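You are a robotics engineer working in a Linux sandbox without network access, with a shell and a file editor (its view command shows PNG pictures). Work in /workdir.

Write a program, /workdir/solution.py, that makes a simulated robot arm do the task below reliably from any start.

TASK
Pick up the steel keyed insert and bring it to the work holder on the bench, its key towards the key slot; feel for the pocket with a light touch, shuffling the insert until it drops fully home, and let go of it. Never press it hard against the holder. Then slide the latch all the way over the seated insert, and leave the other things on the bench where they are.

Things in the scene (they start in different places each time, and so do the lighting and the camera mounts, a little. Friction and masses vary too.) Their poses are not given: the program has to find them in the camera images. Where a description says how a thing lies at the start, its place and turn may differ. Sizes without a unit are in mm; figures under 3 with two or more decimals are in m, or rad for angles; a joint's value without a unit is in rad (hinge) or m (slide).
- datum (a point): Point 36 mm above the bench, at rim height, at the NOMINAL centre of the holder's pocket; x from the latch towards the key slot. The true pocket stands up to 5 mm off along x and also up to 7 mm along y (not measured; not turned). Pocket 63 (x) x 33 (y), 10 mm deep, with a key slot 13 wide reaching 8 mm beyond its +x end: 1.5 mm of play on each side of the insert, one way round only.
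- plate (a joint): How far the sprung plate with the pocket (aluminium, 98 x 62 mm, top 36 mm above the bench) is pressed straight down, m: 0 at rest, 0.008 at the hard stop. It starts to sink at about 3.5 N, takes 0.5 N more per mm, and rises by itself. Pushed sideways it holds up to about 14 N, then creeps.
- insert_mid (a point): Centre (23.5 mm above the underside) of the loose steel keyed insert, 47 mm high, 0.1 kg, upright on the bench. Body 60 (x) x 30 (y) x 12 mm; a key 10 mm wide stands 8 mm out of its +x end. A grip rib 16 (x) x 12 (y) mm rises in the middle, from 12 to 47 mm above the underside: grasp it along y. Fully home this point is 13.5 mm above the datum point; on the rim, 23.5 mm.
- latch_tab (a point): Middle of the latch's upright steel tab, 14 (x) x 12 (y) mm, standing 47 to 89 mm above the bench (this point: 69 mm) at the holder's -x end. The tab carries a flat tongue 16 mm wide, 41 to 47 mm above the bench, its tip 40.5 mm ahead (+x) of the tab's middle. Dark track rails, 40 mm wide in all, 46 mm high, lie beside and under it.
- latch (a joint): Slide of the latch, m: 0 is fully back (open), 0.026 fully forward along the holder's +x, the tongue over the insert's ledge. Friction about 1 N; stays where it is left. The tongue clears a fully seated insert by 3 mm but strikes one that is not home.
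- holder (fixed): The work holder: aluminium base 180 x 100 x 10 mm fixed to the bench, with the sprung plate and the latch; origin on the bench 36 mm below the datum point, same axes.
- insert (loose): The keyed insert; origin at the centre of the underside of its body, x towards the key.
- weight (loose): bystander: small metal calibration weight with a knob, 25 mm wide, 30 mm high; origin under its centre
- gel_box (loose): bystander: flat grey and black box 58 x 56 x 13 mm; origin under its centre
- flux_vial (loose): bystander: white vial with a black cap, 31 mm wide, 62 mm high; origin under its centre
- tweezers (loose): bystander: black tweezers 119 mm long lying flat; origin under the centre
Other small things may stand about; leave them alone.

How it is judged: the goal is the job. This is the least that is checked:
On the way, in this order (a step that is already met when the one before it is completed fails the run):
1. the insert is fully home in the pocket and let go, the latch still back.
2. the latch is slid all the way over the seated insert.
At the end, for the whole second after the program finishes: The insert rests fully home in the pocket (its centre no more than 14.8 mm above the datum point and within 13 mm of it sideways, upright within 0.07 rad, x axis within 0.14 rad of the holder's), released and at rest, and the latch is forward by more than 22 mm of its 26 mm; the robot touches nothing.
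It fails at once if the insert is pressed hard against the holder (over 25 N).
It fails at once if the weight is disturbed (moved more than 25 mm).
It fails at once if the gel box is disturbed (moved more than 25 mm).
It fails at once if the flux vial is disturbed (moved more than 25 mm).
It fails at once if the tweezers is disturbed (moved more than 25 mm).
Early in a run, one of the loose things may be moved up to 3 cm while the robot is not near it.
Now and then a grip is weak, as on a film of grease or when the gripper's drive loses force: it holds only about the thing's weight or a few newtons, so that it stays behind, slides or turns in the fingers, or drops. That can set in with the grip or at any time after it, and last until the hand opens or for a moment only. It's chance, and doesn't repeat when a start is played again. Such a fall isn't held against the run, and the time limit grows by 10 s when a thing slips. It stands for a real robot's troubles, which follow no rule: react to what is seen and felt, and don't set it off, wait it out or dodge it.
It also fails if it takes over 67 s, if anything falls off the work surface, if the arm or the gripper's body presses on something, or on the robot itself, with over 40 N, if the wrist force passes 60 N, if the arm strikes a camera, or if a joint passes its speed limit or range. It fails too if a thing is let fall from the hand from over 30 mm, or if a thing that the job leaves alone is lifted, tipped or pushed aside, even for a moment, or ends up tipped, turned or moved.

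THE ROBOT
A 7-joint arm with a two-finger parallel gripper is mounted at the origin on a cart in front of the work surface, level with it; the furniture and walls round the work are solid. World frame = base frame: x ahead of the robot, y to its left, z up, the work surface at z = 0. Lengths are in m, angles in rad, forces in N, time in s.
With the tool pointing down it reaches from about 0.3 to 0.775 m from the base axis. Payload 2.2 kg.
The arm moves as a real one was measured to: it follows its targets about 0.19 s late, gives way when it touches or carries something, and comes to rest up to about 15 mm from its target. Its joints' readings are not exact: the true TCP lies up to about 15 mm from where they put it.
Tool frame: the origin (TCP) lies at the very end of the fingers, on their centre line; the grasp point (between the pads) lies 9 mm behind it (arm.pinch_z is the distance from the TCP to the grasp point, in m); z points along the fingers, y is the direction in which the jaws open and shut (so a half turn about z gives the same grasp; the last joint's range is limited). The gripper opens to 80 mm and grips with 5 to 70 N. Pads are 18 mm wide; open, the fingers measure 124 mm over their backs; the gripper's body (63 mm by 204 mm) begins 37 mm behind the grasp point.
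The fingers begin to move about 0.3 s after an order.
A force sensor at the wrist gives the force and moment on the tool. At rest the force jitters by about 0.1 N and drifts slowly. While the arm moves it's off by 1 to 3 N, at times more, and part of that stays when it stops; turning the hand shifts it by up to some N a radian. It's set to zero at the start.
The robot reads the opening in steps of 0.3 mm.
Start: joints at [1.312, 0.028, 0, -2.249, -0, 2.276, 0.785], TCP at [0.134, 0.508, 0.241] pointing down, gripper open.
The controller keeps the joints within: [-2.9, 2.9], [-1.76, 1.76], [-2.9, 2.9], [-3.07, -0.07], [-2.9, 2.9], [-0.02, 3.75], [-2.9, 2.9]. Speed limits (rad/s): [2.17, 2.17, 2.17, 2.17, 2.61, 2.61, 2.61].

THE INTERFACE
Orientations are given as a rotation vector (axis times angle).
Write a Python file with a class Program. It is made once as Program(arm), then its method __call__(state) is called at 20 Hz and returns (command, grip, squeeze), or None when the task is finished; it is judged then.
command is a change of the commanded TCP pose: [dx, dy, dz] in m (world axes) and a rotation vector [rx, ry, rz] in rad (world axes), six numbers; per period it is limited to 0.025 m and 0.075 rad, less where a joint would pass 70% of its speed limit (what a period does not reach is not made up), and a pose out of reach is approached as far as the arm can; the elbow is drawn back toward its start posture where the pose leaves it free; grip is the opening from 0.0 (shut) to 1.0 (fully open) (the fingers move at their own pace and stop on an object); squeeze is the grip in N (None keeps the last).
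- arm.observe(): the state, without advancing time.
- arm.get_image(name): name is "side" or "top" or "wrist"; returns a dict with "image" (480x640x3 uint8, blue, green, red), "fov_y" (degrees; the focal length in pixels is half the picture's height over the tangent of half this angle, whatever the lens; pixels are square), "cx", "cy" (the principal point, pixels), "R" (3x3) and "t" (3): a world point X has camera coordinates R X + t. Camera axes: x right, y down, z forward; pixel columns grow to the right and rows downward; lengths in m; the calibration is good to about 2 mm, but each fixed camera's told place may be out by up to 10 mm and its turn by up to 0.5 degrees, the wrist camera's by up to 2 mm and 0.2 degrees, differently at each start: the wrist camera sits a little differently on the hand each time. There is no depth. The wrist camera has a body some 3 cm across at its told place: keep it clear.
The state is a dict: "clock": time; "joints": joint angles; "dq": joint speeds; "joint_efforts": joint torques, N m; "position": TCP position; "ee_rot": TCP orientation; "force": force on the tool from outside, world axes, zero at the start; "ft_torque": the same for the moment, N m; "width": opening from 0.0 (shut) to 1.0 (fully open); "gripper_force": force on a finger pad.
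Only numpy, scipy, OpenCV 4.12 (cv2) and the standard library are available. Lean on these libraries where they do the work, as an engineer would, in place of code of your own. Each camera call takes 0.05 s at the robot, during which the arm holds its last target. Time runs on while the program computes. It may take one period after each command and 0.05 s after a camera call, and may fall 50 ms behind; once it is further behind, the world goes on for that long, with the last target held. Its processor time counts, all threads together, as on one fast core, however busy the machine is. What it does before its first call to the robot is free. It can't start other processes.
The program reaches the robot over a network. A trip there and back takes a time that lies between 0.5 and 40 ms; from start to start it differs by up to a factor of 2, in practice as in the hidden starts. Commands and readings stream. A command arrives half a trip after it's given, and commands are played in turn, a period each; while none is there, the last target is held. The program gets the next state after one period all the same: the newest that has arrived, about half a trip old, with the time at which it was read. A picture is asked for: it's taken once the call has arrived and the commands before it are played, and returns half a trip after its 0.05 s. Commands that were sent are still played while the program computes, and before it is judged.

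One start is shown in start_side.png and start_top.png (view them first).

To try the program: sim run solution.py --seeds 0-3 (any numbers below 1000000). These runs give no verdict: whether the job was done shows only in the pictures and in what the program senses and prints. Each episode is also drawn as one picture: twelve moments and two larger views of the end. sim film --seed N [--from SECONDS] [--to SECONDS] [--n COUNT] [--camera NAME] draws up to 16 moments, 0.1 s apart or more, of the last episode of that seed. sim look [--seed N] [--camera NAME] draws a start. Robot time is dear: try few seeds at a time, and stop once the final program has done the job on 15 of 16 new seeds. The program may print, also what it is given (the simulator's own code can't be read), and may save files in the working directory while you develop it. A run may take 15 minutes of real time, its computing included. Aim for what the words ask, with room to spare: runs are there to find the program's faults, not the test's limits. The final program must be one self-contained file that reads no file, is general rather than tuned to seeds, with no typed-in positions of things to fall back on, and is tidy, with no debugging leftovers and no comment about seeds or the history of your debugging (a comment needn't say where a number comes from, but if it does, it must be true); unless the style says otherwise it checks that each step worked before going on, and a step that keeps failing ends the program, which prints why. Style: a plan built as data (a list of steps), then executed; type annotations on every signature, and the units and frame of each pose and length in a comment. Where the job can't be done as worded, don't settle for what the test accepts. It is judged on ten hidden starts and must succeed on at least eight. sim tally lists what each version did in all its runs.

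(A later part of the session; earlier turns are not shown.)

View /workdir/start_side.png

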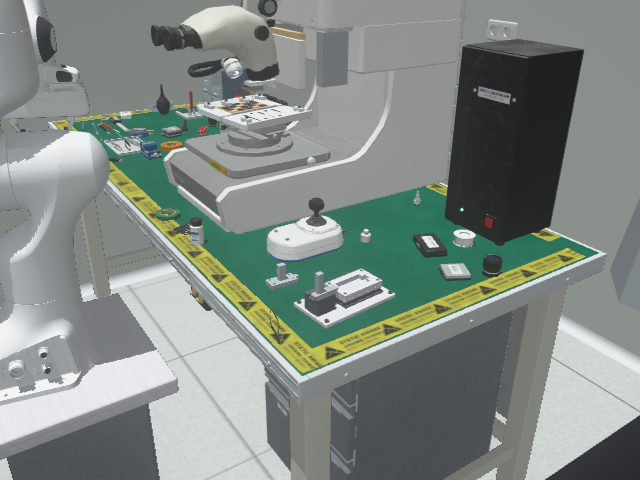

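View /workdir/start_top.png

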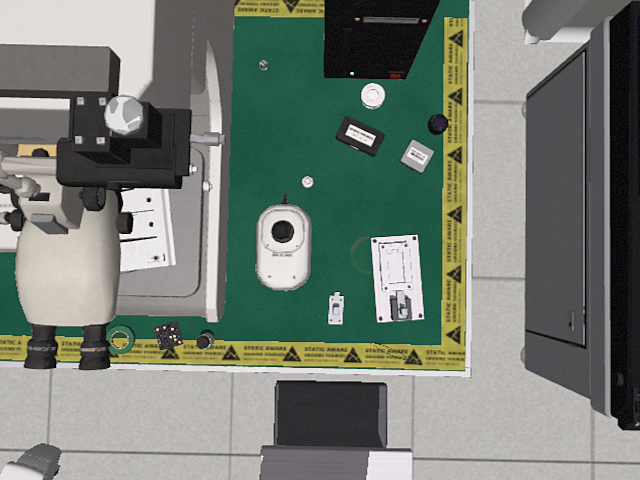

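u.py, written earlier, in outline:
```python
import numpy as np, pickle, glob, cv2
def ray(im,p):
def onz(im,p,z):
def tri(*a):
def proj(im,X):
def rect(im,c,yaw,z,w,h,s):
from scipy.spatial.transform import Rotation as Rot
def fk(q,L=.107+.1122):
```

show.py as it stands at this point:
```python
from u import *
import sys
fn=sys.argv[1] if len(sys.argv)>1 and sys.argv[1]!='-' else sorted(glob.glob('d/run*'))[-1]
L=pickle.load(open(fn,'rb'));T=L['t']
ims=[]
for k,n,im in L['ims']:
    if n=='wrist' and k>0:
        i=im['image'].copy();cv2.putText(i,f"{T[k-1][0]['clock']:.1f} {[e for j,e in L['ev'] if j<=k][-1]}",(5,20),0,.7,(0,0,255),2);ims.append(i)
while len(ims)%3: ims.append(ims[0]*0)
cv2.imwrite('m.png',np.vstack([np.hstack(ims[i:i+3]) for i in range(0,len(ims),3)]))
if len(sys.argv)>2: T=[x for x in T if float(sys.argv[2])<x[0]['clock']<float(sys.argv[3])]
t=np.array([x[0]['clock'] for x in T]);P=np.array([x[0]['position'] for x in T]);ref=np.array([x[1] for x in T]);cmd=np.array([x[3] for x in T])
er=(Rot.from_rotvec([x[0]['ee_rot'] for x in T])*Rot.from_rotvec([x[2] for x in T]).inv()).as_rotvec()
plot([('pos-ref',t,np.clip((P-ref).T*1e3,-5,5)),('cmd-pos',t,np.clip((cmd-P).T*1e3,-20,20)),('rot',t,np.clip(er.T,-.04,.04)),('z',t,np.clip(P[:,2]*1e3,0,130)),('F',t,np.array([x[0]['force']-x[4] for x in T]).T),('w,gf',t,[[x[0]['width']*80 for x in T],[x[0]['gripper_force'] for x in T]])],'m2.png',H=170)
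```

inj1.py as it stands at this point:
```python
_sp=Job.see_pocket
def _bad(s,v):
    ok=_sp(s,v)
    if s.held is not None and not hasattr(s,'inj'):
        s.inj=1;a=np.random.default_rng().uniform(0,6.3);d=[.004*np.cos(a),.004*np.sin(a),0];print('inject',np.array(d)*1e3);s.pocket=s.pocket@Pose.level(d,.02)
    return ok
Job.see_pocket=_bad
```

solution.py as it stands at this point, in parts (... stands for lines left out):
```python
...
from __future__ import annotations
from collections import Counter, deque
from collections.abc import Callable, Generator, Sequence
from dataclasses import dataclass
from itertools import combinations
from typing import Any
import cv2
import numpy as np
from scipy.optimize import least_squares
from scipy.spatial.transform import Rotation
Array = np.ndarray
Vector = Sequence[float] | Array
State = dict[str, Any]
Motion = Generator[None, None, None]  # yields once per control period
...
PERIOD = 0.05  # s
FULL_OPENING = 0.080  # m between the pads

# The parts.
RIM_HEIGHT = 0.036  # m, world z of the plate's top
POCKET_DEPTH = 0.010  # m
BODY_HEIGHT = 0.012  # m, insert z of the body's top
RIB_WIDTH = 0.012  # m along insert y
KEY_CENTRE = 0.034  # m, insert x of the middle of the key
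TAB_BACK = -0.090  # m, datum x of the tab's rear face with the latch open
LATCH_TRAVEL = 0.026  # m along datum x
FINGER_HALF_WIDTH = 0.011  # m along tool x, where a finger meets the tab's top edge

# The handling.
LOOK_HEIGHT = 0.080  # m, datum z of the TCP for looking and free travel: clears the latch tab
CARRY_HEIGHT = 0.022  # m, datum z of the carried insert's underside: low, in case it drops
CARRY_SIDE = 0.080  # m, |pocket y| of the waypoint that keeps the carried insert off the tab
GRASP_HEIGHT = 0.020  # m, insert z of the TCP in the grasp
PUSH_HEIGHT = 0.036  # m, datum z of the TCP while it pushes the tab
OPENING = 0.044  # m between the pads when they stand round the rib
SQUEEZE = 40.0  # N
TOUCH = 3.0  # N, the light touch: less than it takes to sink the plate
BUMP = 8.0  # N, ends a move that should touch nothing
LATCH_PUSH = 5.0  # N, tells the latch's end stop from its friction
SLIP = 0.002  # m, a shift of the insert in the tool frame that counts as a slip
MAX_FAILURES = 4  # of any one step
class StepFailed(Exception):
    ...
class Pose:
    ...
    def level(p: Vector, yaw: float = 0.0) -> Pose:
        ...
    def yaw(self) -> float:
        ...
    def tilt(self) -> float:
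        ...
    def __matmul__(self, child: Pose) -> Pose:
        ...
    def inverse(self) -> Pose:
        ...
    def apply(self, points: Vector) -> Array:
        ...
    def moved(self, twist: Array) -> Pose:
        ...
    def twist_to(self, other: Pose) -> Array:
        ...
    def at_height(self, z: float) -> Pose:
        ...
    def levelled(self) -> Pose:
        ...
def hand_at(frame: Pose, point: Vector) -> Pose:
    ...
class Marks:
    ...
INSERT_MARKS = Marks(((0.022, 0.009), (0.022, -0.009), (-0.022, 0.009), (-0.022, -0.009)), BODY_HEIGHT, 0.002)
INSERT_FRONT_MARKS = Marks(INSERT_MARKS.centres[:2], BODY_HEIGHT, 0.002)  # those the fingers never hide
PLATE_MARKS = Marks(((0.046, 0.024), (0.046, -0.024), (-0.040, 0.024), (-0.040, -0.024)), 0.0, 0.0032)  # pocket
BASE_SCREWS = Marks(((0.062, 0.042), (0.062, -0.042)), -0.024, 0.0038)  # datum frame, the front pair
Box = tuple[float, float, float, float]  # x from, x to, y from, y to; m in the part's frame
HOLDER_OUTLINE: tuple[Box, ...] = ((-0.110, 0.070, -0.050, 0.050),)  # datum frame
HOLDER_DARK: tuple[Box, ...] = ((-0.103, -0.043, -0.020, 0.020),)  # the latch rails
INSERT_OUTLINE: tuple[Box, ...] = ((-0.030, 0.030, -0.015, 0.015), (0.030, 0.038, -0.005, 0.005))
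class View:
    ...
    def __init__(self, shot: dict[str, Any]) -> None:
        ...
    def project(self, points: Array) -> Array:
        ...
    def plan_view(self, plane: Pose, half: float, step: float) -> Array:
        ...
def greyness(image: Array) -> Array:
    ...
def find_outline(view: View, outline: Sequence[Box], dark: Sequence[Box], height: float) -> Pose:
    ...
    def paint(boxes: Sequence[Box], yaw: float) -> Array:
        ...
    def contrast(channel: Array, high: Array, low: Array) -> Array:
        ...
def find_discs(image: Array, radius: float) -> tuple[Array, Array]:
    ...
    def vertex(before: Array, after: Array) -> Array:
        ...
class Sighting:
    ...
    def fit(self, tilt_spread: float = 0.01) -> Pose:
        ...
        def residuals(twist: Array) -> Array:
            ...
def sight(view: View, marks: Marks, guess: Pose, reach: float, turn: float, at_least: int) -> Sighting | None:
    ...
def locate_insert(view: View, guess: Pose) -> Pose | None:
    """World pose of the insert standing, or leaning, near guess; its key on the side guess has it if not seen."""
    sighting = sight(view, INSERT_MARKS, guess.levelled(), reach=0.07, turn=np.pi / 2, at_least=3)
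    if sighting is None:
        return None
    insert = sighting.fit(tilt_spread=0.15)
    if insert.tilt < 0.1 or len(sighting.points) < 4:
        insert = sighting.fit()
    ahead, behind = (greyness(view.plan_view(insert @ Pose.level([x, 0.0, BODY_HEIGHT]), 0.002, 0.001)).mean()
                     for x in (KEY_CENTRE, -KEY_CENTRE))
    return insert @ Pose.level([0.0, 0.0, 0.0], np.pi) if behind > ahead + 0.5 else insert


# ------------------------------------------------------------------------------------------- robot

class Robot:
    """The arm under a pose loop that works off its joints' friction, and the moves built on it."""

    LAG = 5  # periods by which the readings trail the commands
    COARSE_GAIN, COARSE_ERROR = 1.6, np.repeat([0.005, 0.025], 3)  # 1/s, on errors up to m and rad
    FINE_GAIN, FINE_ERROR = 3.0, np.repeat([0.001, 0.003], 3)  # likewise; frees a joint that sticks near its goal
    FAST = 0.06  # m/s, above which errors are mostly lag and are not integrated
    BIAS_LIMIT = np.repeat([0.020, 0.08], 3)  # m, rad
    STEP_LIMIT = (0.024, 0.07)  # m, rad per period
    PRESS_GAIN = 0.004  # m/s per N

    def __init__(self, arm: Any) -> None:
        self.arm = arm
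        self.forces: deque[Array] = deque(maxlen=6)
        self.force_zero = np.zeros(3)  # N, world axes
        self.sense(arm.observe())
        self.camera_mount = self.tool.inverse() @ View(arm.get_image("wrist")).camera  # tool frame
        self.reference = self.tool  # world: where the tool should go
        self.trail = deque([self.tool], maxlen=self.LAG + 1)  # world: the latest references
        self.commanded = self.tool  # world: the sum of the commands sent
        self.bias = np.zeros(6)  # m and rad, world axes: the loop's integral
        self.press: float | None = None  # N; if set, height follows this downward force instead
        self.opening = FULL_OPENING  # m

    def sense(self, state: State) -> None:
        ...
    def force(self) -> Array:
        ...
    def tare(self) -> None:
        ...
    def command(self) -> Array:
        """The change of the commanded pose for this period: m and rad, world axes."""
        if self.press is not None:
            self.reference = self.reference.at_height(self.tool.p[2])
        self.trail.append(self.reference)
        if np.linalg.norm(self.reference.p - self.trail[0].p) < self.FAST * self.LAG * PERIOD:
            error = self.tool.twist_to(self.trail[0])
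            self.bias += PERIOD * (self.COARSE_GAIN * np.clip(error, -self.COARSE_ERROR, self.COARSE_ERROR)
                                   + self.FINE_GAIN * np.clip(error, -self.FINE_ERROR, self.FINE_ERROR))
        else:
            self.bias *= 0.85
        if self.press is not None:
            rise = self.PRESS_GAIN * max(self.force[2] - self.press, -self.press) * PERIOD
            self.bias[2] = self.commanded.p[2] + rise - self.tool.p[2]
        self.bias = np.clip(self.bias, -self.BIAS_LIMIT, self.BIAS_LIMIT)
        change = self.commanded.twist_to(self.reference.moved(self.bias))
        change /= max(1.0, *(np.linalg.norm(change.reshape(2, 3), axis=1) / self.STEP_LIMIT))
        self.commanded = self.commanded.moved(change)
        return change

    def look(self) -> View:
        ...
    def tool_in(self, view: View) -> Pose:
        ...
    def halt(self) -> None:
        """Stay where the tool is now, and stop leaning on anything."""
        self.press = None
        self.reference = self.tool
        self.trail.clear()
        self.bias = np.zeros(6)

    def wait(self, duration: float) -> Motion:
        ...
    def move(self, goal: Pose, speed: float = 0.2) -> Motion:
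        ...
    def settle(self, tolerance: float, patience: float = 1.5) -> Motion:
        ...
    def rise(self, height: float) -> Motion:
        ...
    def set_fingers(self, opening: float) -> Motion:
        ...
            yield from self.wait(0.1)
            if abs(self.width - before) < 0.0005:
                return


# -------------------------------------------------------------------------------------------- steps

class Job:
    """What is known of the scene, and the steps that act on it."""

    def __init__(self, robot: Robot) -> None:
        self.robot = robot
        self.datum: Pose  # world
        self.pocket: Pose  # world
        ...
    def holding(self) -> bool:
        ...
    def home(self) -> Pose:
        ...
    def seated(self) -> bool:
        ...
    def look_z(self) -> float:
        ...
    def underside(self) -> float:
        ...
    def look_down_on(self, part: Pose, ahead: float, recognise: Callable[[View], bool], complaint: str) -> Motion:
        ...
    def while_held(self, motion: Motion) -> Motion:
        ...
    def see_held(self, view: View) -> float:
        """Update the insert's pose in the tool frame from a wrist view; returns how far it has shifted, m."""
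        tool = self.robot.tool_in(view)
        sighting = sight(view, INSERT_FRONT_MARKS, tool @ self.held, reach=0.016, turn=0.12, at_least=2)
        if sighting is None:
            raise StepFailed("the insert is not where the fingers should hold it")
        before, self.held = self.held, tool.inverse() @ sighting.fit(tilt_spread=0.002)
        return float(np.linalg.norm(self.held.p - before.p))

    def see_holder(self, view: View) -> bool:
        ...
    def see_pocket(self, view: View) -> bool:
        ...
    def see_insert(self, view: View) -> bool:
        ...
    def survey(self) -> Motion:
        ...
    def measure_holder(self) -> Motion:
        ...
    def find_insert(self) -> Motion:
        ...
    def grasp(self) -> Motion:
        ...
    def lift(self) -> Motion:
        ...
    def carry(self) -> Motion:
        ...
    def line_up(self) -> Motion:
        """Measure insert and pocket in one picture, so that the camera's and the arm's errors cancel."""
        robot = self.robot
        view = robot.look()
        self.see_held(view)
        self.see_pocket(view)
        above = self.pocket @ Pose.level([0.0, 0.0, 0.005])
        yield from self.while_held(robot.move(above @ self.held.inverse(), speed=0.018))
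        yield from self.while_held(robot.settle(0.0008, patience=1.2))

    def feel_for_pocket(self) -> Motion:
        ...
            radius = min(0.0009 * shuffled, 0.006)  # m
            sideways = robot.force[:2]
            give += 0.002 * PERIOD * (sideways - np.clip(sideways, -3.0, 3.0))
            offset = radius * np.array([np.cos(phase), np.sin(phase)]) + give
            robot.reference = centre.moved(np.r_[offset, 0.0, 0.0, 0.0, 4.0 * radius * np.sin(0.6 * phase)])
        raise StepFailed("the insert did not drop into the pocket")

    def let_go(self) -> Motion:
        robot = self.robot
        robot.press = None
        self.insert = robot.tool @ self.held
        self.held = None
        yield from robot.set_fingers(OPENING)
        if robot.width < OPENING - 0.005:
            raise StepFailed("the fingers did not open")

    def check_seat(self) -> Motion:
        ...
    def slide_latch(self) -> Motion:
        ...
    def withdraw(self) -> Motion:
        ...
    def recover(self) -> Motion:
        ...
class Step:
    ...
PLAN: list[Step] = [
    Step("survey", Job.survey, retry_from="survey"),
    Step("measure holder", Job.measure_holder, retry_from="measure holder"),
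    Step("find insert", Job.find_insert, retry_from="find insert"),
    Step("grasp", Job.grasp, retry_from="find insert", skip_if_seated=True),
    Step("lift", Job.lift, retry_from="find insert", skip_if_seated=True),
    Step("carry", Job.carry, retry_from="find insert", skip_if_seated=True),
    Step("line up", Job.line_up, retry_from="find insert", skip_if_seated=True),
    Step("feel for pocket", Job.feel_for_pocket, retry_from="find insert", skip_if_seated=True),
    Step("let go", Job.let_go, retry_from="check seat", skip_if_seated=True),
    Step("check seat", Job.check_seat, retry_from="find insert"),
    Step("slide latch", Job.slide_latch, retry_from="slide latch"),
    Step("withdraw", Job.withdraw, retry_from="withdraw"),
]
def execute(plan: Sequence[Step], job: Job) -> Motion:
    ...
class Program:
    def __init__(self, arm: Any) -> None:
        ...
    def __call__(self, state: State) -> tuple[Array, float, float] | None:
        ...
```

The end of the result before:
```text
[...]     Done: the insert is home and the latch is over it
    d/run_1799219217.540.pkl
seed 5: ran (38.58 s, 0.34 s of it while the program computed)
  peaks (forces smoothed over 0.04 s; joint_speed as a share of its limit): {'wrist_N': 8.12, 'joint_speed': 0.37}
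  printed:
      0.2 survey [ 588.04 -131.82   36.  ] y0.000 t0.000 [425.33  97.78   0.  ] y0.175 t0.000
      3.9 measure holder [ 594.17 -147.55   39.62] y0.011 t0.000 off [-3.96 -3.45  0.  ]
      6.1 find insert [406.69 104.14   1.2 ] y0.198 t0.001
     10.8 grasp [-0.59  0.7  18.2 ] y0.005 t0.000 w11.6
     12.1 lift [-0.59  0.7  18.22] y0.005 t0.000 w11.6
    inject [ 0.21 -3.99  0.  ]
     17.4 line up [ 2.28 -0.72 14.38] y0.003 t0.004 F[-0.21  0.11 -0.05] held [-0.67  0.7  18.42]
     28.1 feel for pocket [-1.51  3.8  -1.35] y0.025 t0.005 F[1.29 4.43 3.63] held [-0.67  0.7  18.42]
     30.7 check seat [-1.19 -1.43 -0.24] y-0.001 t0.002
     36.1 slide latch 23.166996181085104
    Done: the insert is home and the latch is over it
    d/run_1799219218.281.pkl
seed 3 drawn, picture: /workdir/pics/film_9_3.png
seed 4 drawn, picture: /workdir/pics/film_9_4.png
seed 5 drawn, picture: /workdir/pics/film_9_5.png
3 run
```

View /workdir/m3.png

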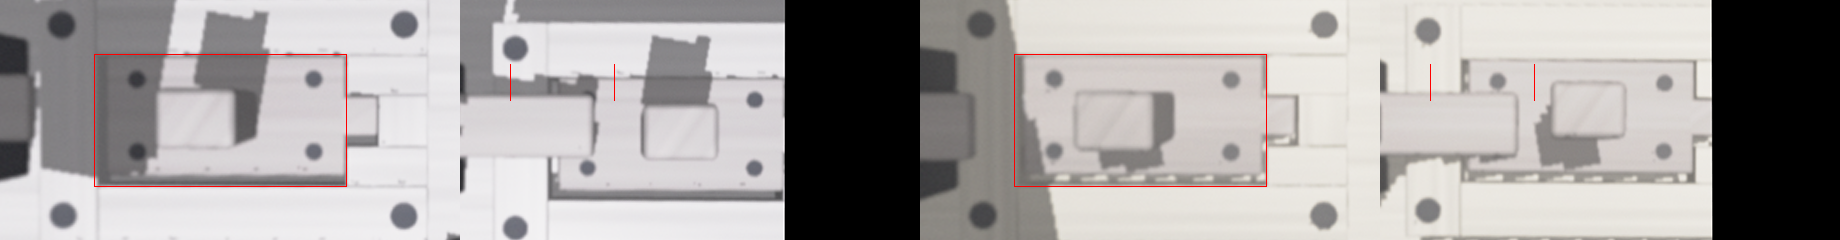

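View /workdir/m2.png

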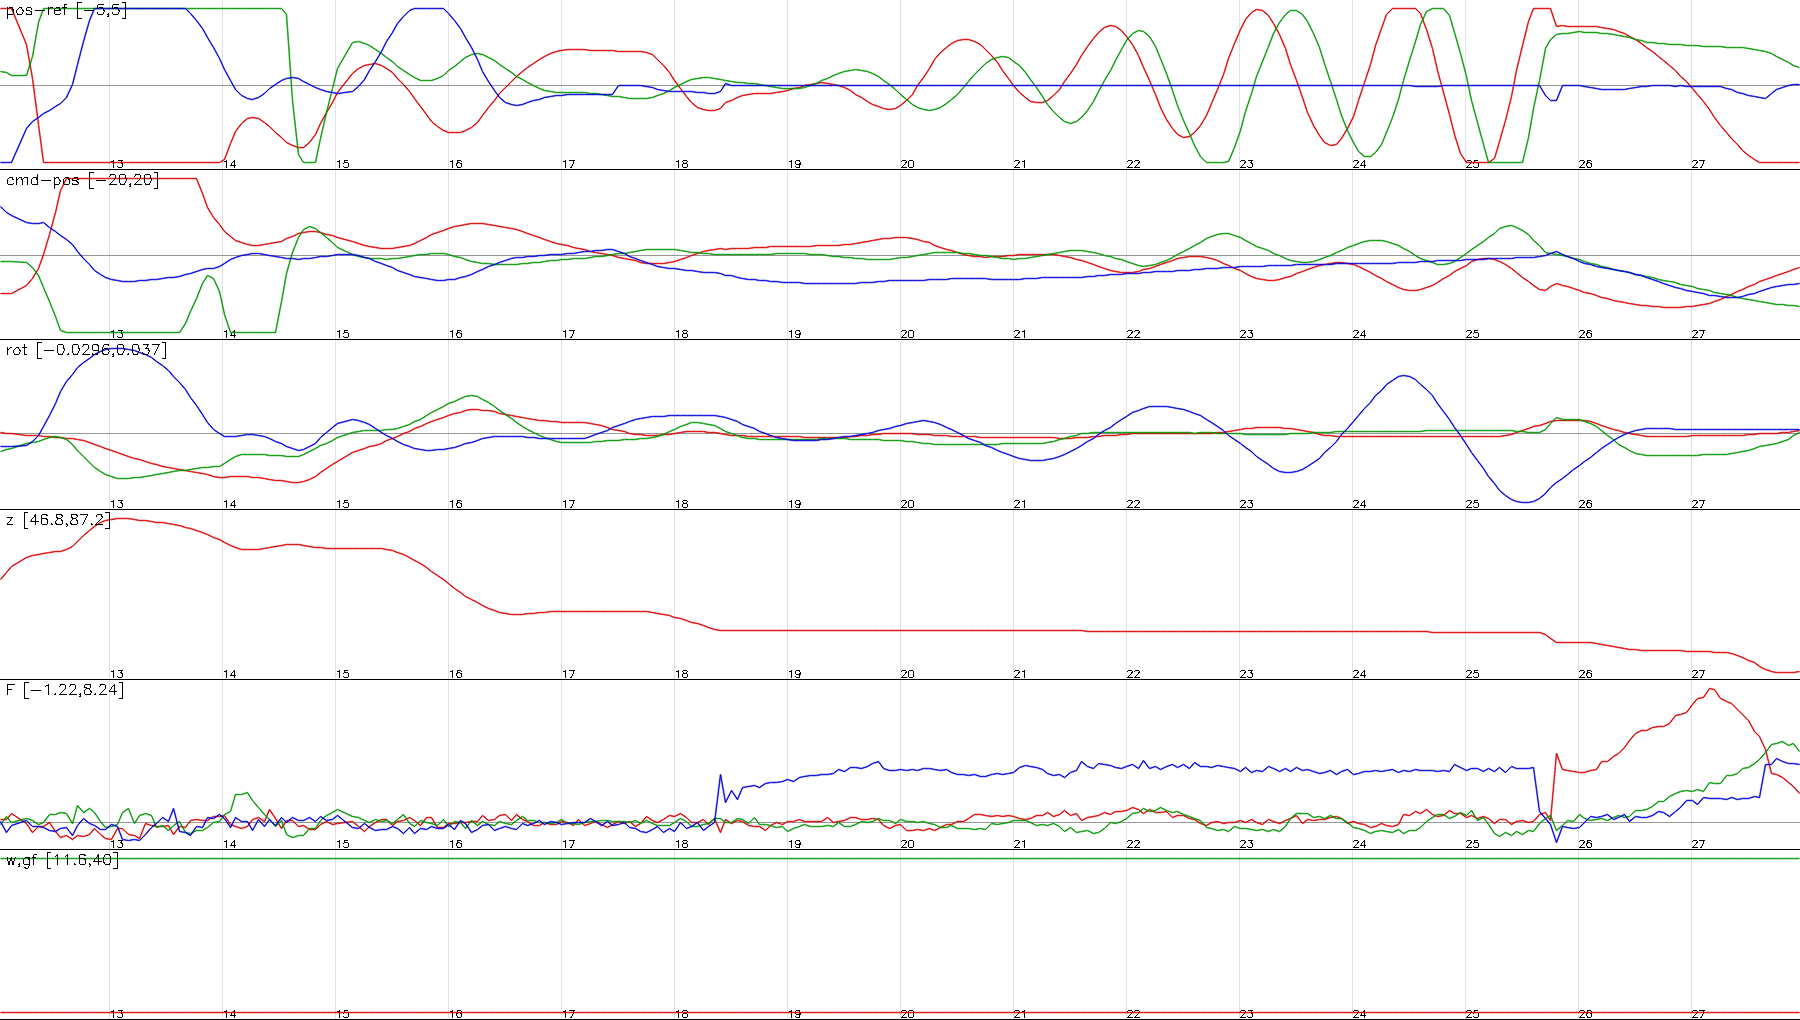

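```bash
cd /workdir; cat > fin2.py <<'E'
from u import *
import sys, solution as S
def final(fn):
    L=pickle.load(open(fn,'rb'));w=[S.View(im) for k,n,im in L['ims'] if n=='wrist'];top=S.View(L['ims'][1][2])
    g=S.find_outline(top,S.HOLDER_OUTLINE,S.HOLDER_DARK,.015).at_height(.036)
    j=S.Job(None);j.datum=g
    for v in w[1:]:
        if j.see_holder(v): break
    out=[];print(fn,(j.datum.inverse()@j.pocket).p)
    for v in(v,w[-2],w[-1]):
        ok=j.see_pocket(v);print(ok,j.datum.p,j.datum.inverse().apply(v.camera.p))
        im=v.plan_view(j.datum@S.Pose.level([-.05,0,.011]),.07,.0002);px=lambda x:round((x+70)*5)
        im=cv2.convertScaleAbs(im,alpha=1.1)
        for x in range(-110,0,10): cv2.line(im,(px(x+50),px(-18)),(px(x+50),px(-6)),(0,0,255));cv2.putText(im,str(x),(px(x+50),px(-16)),0,.4,(0,0,255))
        out.append(im[250:450,40:640])
    return np.hstack(out)
cv2.imwrite('m.png',np.vstack([final(f) for f in sorted(glob.glob('d/run*'))[-int(sys.argv[1]):]]))
E
python3 fin2.py 5
```

View /workdir/m.png

```text
d/run_1799219101.919.pkl [-0.0032  0.0042  0.    ]
True [ 0.5566 -0.118   0.0399] [0.0537 0.0097 0.1687]
True [ 0.5567 -0.1179  0.0395] [0.0259 0.0041 0.1703]
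True [ 0.557  -0.1166  0.0394] [-0.0134  0.0087  0.1704]
d/run_1799219105.438.pkl [-0.0052 -0.0005  0.    ]
True [ 0.5776 -0.128   0.041 ] [0.047  0.0203 0.1673]
True [ 0.5767 -0.1286  0.0398] [ 0.0242 -0.0037  0.1708]
True [ 0.577  -0.1274  0.0397] [-0.0123  0.009   0.1706]
d/run_1799219216.714.pkl [ 0.0006 -0.0034  0.    ]
True [ 0.5415 -0.1624  0.0404] [ 0.05   -0.0062  0.168 ]
True [ 0.5414 -0.1624  0.0398] [ 0.0223 -0.0032  0.1731]
True [ 0.542  -0.161   0.0403] [-0.0132  0.0119  0.1701]
d/run_1799219217.540.pkl [-0.0026 -0.001   0.    ]
True [ 0.6305 -0.1925  0.0395] [0.0359 0.0137 0.1685]
True [ 0.6303 -0.1931  0.0385] [ 0.026  -0.0014  0.1715]
True [ 0.6309 -0.1918  0.0387] [-0.0138  0.0091  0.17  ]
d/run_1799219218.281.pkl [-0.004  -0.0034  0.    ]
True [ 0.5981 -0.1441  0.0396] [0.0419 0.0118 0.1689]
True [ 0.5976 -0.1446  0.0386] [ 0.025  -0.0086  0.1717]
True [ 0.5984 -0.1433  0.0392] [-0.0142  0.0128  0.1697]
```

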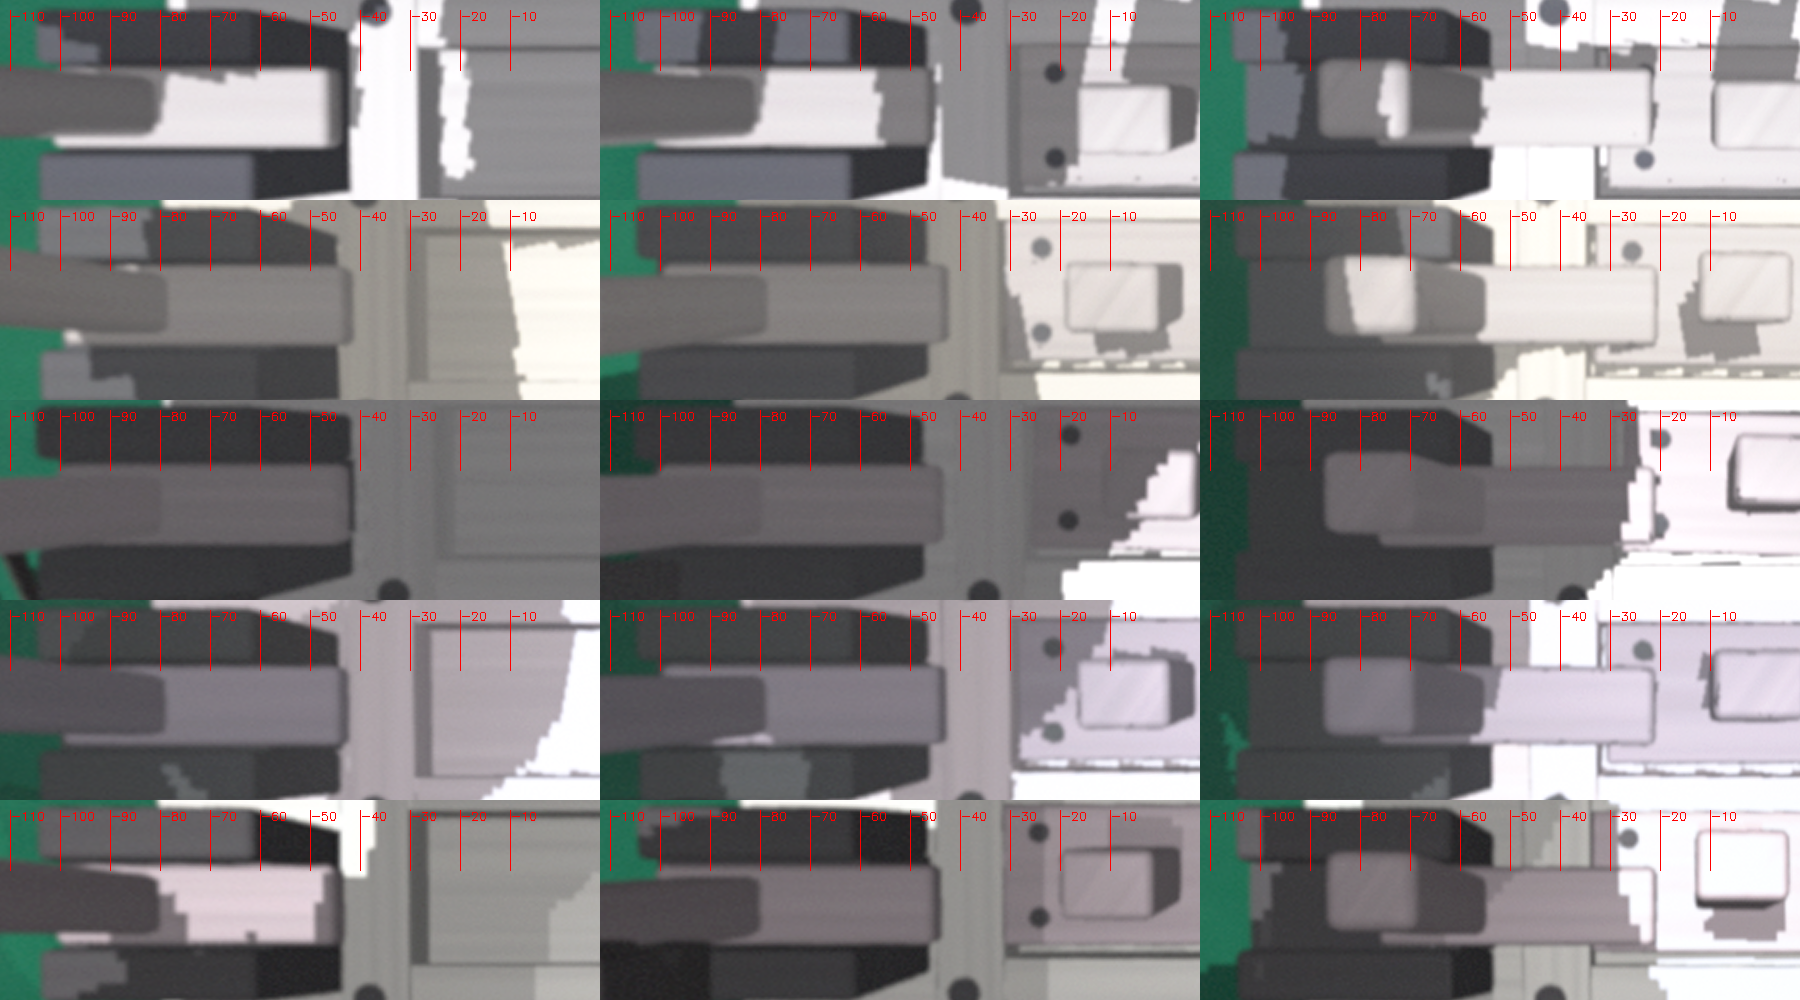

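```bash
cd /workdir; python3 - <<'E'
s=open('solution.py').read()
def rep(a,b):
    global s
    assert s.count(a)>=1,a
    s=s.replace(a,b)
rep("TAB_BACK = -0.090","TAB_BACK = -0.093")
rep("FINGER_HALF_WIDTH = 0.011  # m along tool x, where a finger meets the tab's top edge","FINGER_HALF_WIDTH = 0.009  # m along tool x")
rep("    PRESS_GAIN = 0.004  # m/s per N\n","    PRESS_GAIN, PRESS_SPEED = 0.004, 0.009  # m/s per N of force error; m/s down at most\n")
rep("rise = self.PRESS_GAIN * max(self.force[2] - self.press, -self.press) * PERIOD","rise = max(self.PRESS_GAIN * (self.force[2] - self.press), -self.PRESS_SPEED) * PERIOD")
rep("self.reference.moved(self.bias))","self.reference.moved(self.bias + self.wiggle))")
rep('''        self.press: float''','''        self.wiggle = np.zeros(6)  # m and rad, world axes: added to the command, not to the reference
        self.press: float''')
rep('''        self.bias = np.zeros(6)

''','''        self.bias, self.wiggle = np.zeros(6), np.zeros(6)

''')
a=s.index("        above = self.pocket @ Pose.level([0.0, 0.0, 0.005])");b=s.index("    def let_go")
s=s[:a]+'''        above = self.pocket @ Pose.level([0.0, 0.0, 0.014])
        yield from self.while_held(robot.move(above @ self.held.inverse(), speed=0.018))

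    def feel_for_pocket(self) -> Motion:
        """Bear down lightly; while the rim carries the insert, shuffle it in a widening spiral."""
        robot = self.robot
        ledge: float | None = None  # m below the rim at which the insert was last held up
        shuffled, borne = 0.0, 0.0  # s spent shuffling on that ledge; s of unbroken contact
        robot.tare()
        robot.press = TOUCH
        for _ in self.while_held(robot.wait(12.0)):
            yield
            depth = self.pocket.p[2] - self.underside
            borne = borne + PERIOD if robot.force[2] > 0.6 * TOUCH else 0.0
            if depth > POCKET_DEPTH - 0.003 and borne > 0.4:
                return
            if depth > POCKET_DEPTH + 0.010:
                break
            if ledge is not None and not borne and depth > ledge + 0.0007:  # it drops: stay here
                ledge, shuffled = None, 0.0
                robot.halt()
                robot.press = TOUCH
            elif borne > 0.15 and depth < POCKET_DEPTH - 0.003:
                ledge, shuffled = depth, shuffled + PERIOD
                robot.wiggle = spiral(shuffled)
            sideways = robot.force[:2] - np.clip(robot.force[:2], -2.0, 2.0)  # N, more than the rim's friction
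            robot.reference = robot.reference.moved(np.r_[0.002 * PERIOD * sideways, np.zeros(4)])
        raise StepFailed("the insert did not drop into the pocket")

'''+s[b:]
rep('''class Job:''','''def spiral(time: float) -> Array:
    """The shuffle after time (s): a twist in world axes (m, rad), wider by what the joints' friction swallows."""
    phase = 2 * np.pi * time / 1.3
    radius = min(0.001 * time, 0.006)
    slack = np.array([0.003, 0.001, 0.015]) * min(time / 0.4, 1.0)  # m, m, rad
    x, y, yaw = (slack + radius * np.array([1.0, 0.9, 4.0])) * [np.cos(phase), np.sin(phase), np.sin(0.6 * phase)]
    return np.array([x, y, 0.0, 0.0, 0.0, yaw])


class Job:''')
rep("reach=0.016, turn=0.12","reach=0.016, turn=0.12")
open('solution.py','w').write(s)
E
cat >> show.py <<'E'
if len(sys.argv)>2: plot([('xy',t,np.clip((P-P[-1]).T*1e3,-8,16)),('F',t,np.array([x[0]['force']-x[4] for x in T]).T)],'m3.png',H=300)
E
sed -i 's/.004\*np.cos(a),.004\*np.sin(a)/.0035*np.cos(a),.0035*np.sin(a)/' inj1.py
cat solution.py hooks.py inj1.py > dev.py; sim run dev.py --seeds 6-8; python3 show.py - 14 25
```

View /workdir/m3.png

```text
seed 6: ran (34.79 s, 0.27 s of it while the program computed)
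  peaks (forces smoothed over 0.04 s; joint_speed as a share of its limit): {'wrist_N': 6.93, 'joint_speed': 0.3}
  printed:
      0.2 survey [ 523.33 -135.87   36.  ] y0.000 t0.000 [506.    12.22   0.  ] y0.000 t0.000
      3.7 measure holder [ 528.01 -140.5    41.12] y-0.022 t0.000 off [ 0.38 -0.03  0.  ]
      5.5 find insert [534.3    7.79   5.15] y-0.025 t0.000
     10.3 grasp [-2.13  1.   18.25] y0.003 t0.002 w11.6
     11.6 lift [-1.77  0.65 17.98] y0.018 t0.002 w11.6
    inject [ 1.17 -3.3   0.  ]
     14.4 line up [-2.32 -0.27 26.97] y-0.004 t0.007 F[0.06 0.3  0.32] held [-1.7   0.65 17.66]
     24.1 feel for pocket [-1.95  3.92 -0.07] y0.022 t0.010 F[-0.86  1.49  3.64] held [-1.7   0.65 17.66]
     26.7 check seat [-0.26 -0.51 -0.21] y0.031 t0.001
     32.3 slide latch 26.238313312302328
    Done: the insert is home and the latch is over it
    d/run_1799219426.966.pkl
seed 7: ran (51.68 s, 0.23 s of it while the program computed)
  peaks (forces smoothed over 0.04 s; joint_speed as a share of its limit): {'wrist_N': 7.12, 'joint_speed': 0.39}
  printed:
      0.2 survey [ 600.18 -115.64   36.  ] y-0.175 t0.000 [454.67  51.33   0.  ] y-0.175 t0.000
      3.9 measure holder [ 594.91 -119.79   40.84] y-0.107 t0.000 off [-6.02  6.03  0.  ]
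      5.8 find insert [443.33  41.23   3.76] y-0.110 t0.004
     10.4 grasp [-1.43 -0.34 18.22] y0.000 t0.000 w11.6
     11.7 lift [-1.38 -0.32 18.12] y-0.001 t0.000 w11.6
    inject [ 2.5  -2.45  0.  ]
     15.0 line up [-2.44 -0.06 25.92] y-0.005 t0.007 F[ 0.14 -0.12  0.27] held [-1.41 -0.37 18.22]
    'feel for pocket' failed: the insert did not drop into the pocket
     29.5 find insert [ 604.13 -121.28   36.5 ] y-0.145 t0.207
     34.5 grasp [-2.65 -0.65 20.85] y0.001 t0.002 w11.6
     35.4 lift [-2.21 -0.4  20.39] y-0.012 t0.002 w11.6
     37.0 line up [-1.69  0.32 28.2 ] y-0.000 t0.012 F[-0.13  0.09  0.09] held [-2.18 -0.43 20.36]
     40.9 feel for pocket [ 0.33 -0.24 -0.13] y0.001 t0.002 F[-0.32  0.46  2.61] held [-2.18 -0.43 20.36]
     43.6 check seat [ 0.3  -1.31 -0.63] y0.002 t0.002
     49.2 slide latch 26.563793725260318
    Done: the insert is home and the latch is over it
    d/run_1799219427.407.pkl
seed 8: ran (29.17 s, 0.23 s of it while the program computed)
  peaks (forces smoothed over 0.04 s; joint_speed as a share of its limit): {'wrist_N': 5.27, 'joint_speed': 0.39}
  printed:
      0.2 survey [507.16 -67.11  36.  ] y0.175 t0.000 [425.33  63.56   0.  ] y0.000 t0.000
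      3.5 measure holder [515.04 -73.26  39.88] y0.139 t0.000 off [-0.01 -0.89  0.  ]
      5.3 find insert [447.37  68.64   3.75] y-0.037 t0.000
      9.9 grasp [-1.34 -0.52 17.62] y0.003 t0.000 w11.6
     11.2 lift [-1.35 -0.53 17.65] y0.004 t0.000 w11.6
    inject [-3.41  0.79  0.  ]
     13.8 line up [ 1.73 -1.54 26.97] y-0.004 t0.008 F[0.02 0.4  0.32] held [-1.39 -0.53 17.75]
     18.9 feel for pocket [ 3.17 -1.3  -0.03] y-0.002 t0.005 F[-0.77  0.39  2.79] held [-1.39 -0.53 17.75]
     21.5 check seat [-0.44 -1.23 -0.27] y0.007 t0.002
     26.7 slide latch 21.667297652139503
    Done: the insert is home and the latch is over it
    d/run_1799219427.032.pkl
seed 6 drawn, picture: /workdir/pics/film_12_6.png
seed 7 drawn, picture: /workdir/pics/film_12_7.png
seed 8 drawn, picture: /workdir/pics/film_12_8.png
3 run
```

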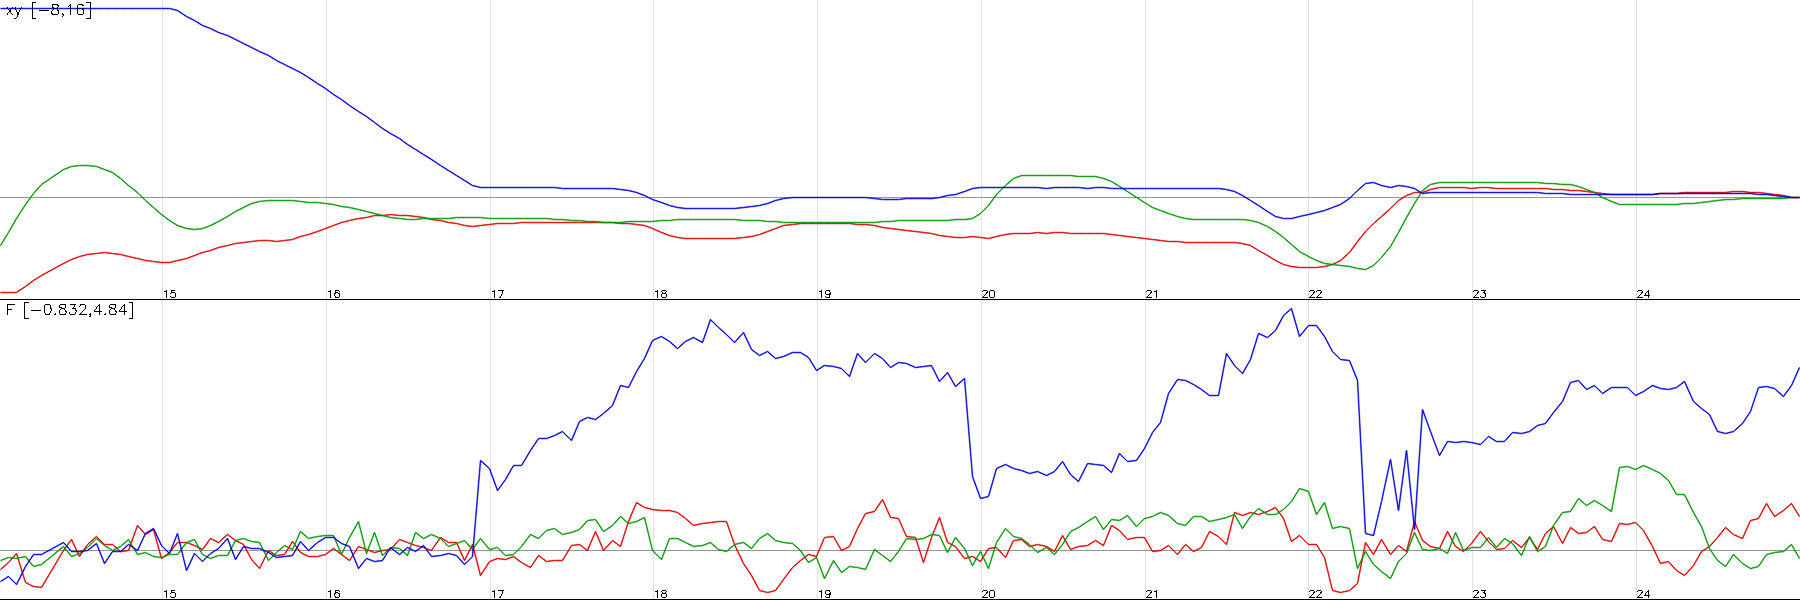

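```bash
cd /workdir; cat > id2.py <<'E'
from u import *
l,ims=pickle.load(open('d/p1.pkl','rb'))
t=np.array([s[0]['clock'] for s in l]);E=np.array([s[0]['joint_efforts'] for s in l]);Q=np.array([s[0]['joints'] for s in l]);V=np.gradient(Q,t,axis=0)
Pc=np.array([s[1] for s in l]);Rc=np.array([s[2] for s in l])
m=t>14.3
plot([(f'j{j+1}',t[m],[E[m,j]-E[m,j].mean(),V[m,j]*10]) for j in range(7)],'m.png',H=130)
# friction regression per joint, moving samples only
for lag in (1,2,3,4):
  print('lag',lag)
  rows=[]
  for k in range(10,len(l)):
    st=l[k][0];J=fk(Q[k])[2];e=np.r_[Pc[k-lag]-st['position'],(Rot.from_rotvec(Rc[k-lag])*Rot.from_rotvec(st['ee_rot']).inv()).as_rotvec()]
    rows.append((np.linalg.pinv(J)@e,J[:3].T@e[:3],J[3:].T@e[3:]))
  rows=np.array(rows);Em=E[10:];mm=m[10:]
  for j in (1,3,5):
    A=np.c_[rows[:,:,j],V[10:,j],np.ones(len(rows)),Q[10:,[1,3,5]]][mm];x=np.linalg.lstsq(A,Em[mm,j],rcond=None)[0];print(j,x[:4],(A@x-Em[mm,j]).std())
E
python3 id2.py
```

View /workdir/m.png

```text
lag 1
1 [  48.4264  223.2033 -957.4324  -15.2022] 0.056401769749995036
3 [   19.3959   319.7995 -1297.9303   -14.1125] 0.06258295105290418
5 [  19.4271   99.382  -235.6776   -3.3601] 0.019960323476439314
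lag 2
1 [  46.7891  239.9543 -254.2869  -11.0277] 0.03828733507661498
3 [   16.1007   350.3256 -1059.4791   -10.3595] 0.04843497235014649
5 [  19.342    98.2223 -357.5595   -3.3174] 0.02137162963589678
lag 3
1 [ 45.2424 251.0724  71.186   -6.9036] 0.04344233782179895
3 [  13.3672  373.3219 -632.759    -6.0469] 0.0437061993405731
5 [  19.0974   98.3369 -477.2934   -3.1326] 0.02443484574680979
lag 4
1 [ 44.0946 252.0645  37.8621  -2.9933] 0.06535180726829412
3 [ 11.347  386.552  -50.477   -1.2731] 0.053375795920112885
5 [  18.6556  101.0735 -585.7273   -2.8094] 0.028452299014072136
```

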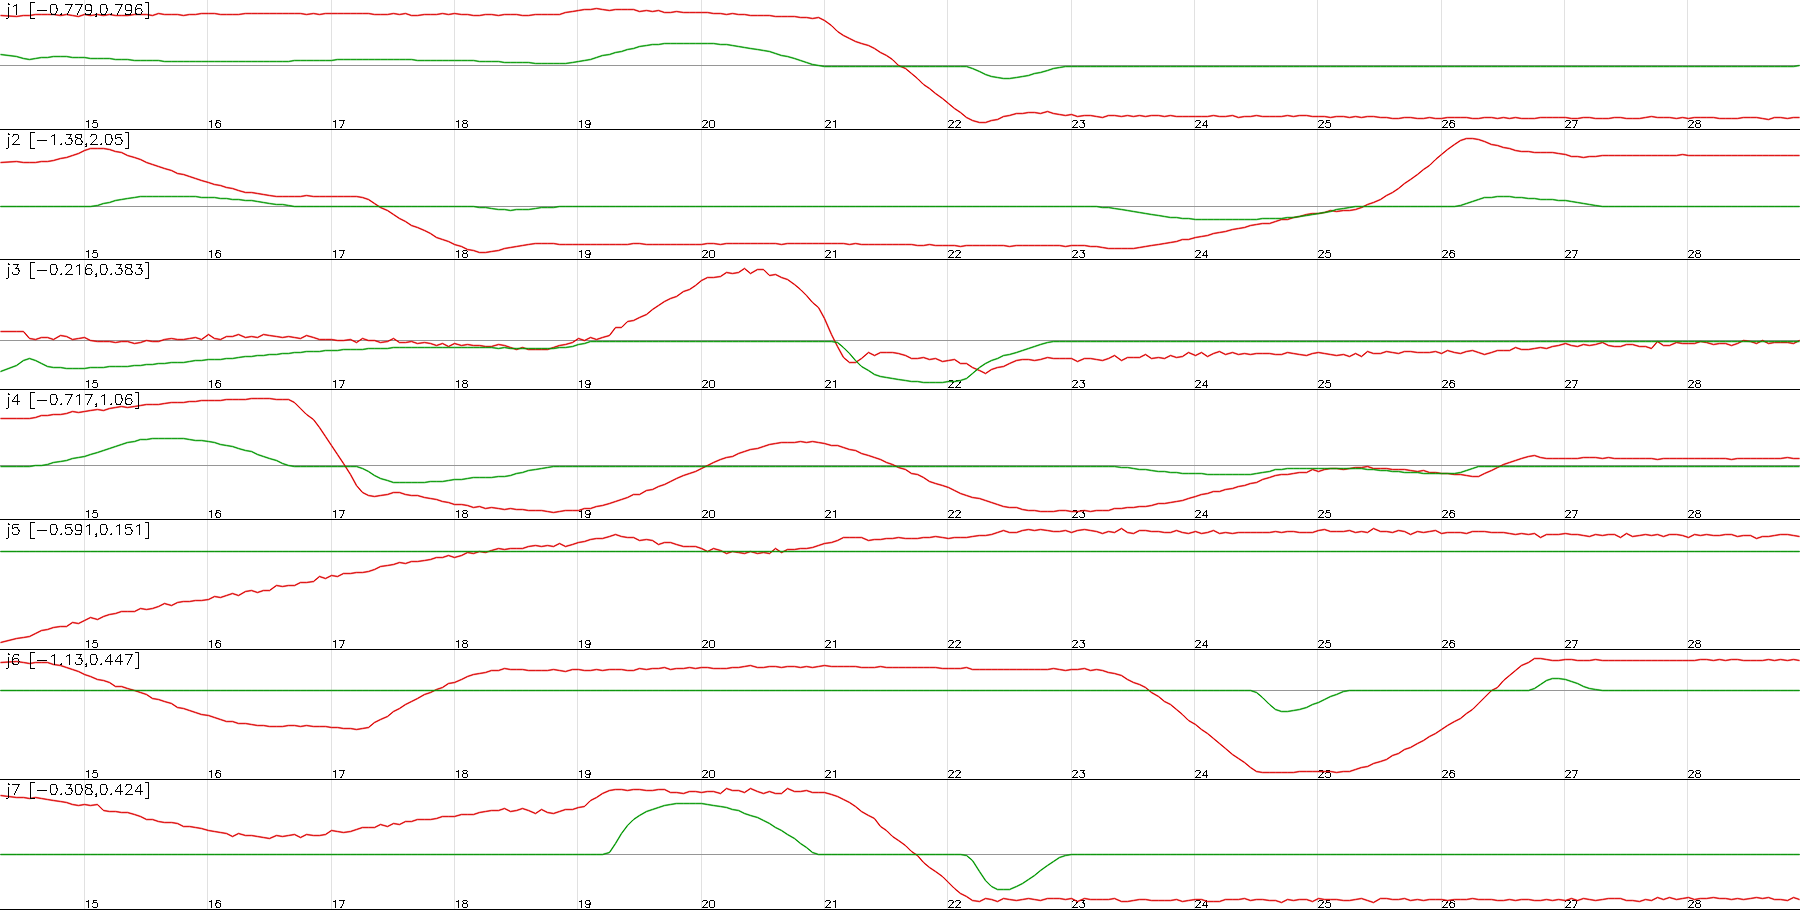

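```bash
cd /workdir; cat > id3.py <<'E'
from u import *
l,ims=pickle.load(open('d/p1.pkl','rb'))
t=np.array([s[0]['clock'] for s in l]);E=np.array([s[0]['joint_efforts'] for s in l]);Q=np.array([s[0]['joints'] for s in l]);V=np.gradient(Q,t,axis=0)
Pc=np.array([s[1] for s in l]);Rc=np.array([s[2] for s in l])
Kq=np.array([40,30,50,25,35,25,10.]);Kx=np.array([400,400,400,15,15,15.]);Dq=np.array([4,6,5,5,3,2,1.]);Dx=np.array([37,37,37,2,2,2.])
o=[]
for k in range(len(l)):
    st=l[k][0];J=fk(Q[k])[2];kk=max(k-1,0);e=np.r_[Pc[kk]-st['position'],(Rot.from_rotvec(Rc[kk])*Rot.from_rotvec(st['ee_rot']).inv()).as_rotvec()]
    o.append(Kq*(np.linalg.pinv(J)@e)+J.T@(Kx*e)-Dq*V[k]-J.T@(Dx*(J@V[k])))
o=np.array(o);m=t>12
plot([(f'j{j+1}',t[m],[o[m,j].clip(-2.5,2.5),(V[m,j]*10).clip(-1,1),(E[m,j]-E[t>14.3,j].mean()+o[t>14.3,j].mean()).clip(-2.5,2.5)]) for j in range(7)],'m.png',H=140)
for j in range(7):
  print(j,[(np.median(o[(s*V[:,j]>.004)&(s*V[:,j]<.15),j]).round(2),((s*V[:,j]>.004)&(s*V[:,j]<.15)).sum()) for s in(1,-1)])
E
python3 id3.py
```

View /workdir/m.png

```text
0 [(np.float64(0.49), np.int64(192)), (np.float64(0.09), np.int64(115))]
1 [(np.float64(0.44), np.int64(124)), (np.float64(-1.3), np.int64(70))]
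2 [(np.float64(-0.41), np.int64(124)), (np.float64(-0.03), np.int64(189))]
3 [(np.float64(0.98), np.int64(78)), (np.float64(-1.18), np.int64(121))]
4 [(np.float64(0.57), np.int64(42)), (np.float64(-0.67), np.int64(94))]
5 [(np.float64(0.83), np.int64(108)), (np.float64(-1.25), np.int64(13))]
6 [(np.float64(0.45), np.int64(107)), (np.float64(-0.27), np.int64(30))]
```

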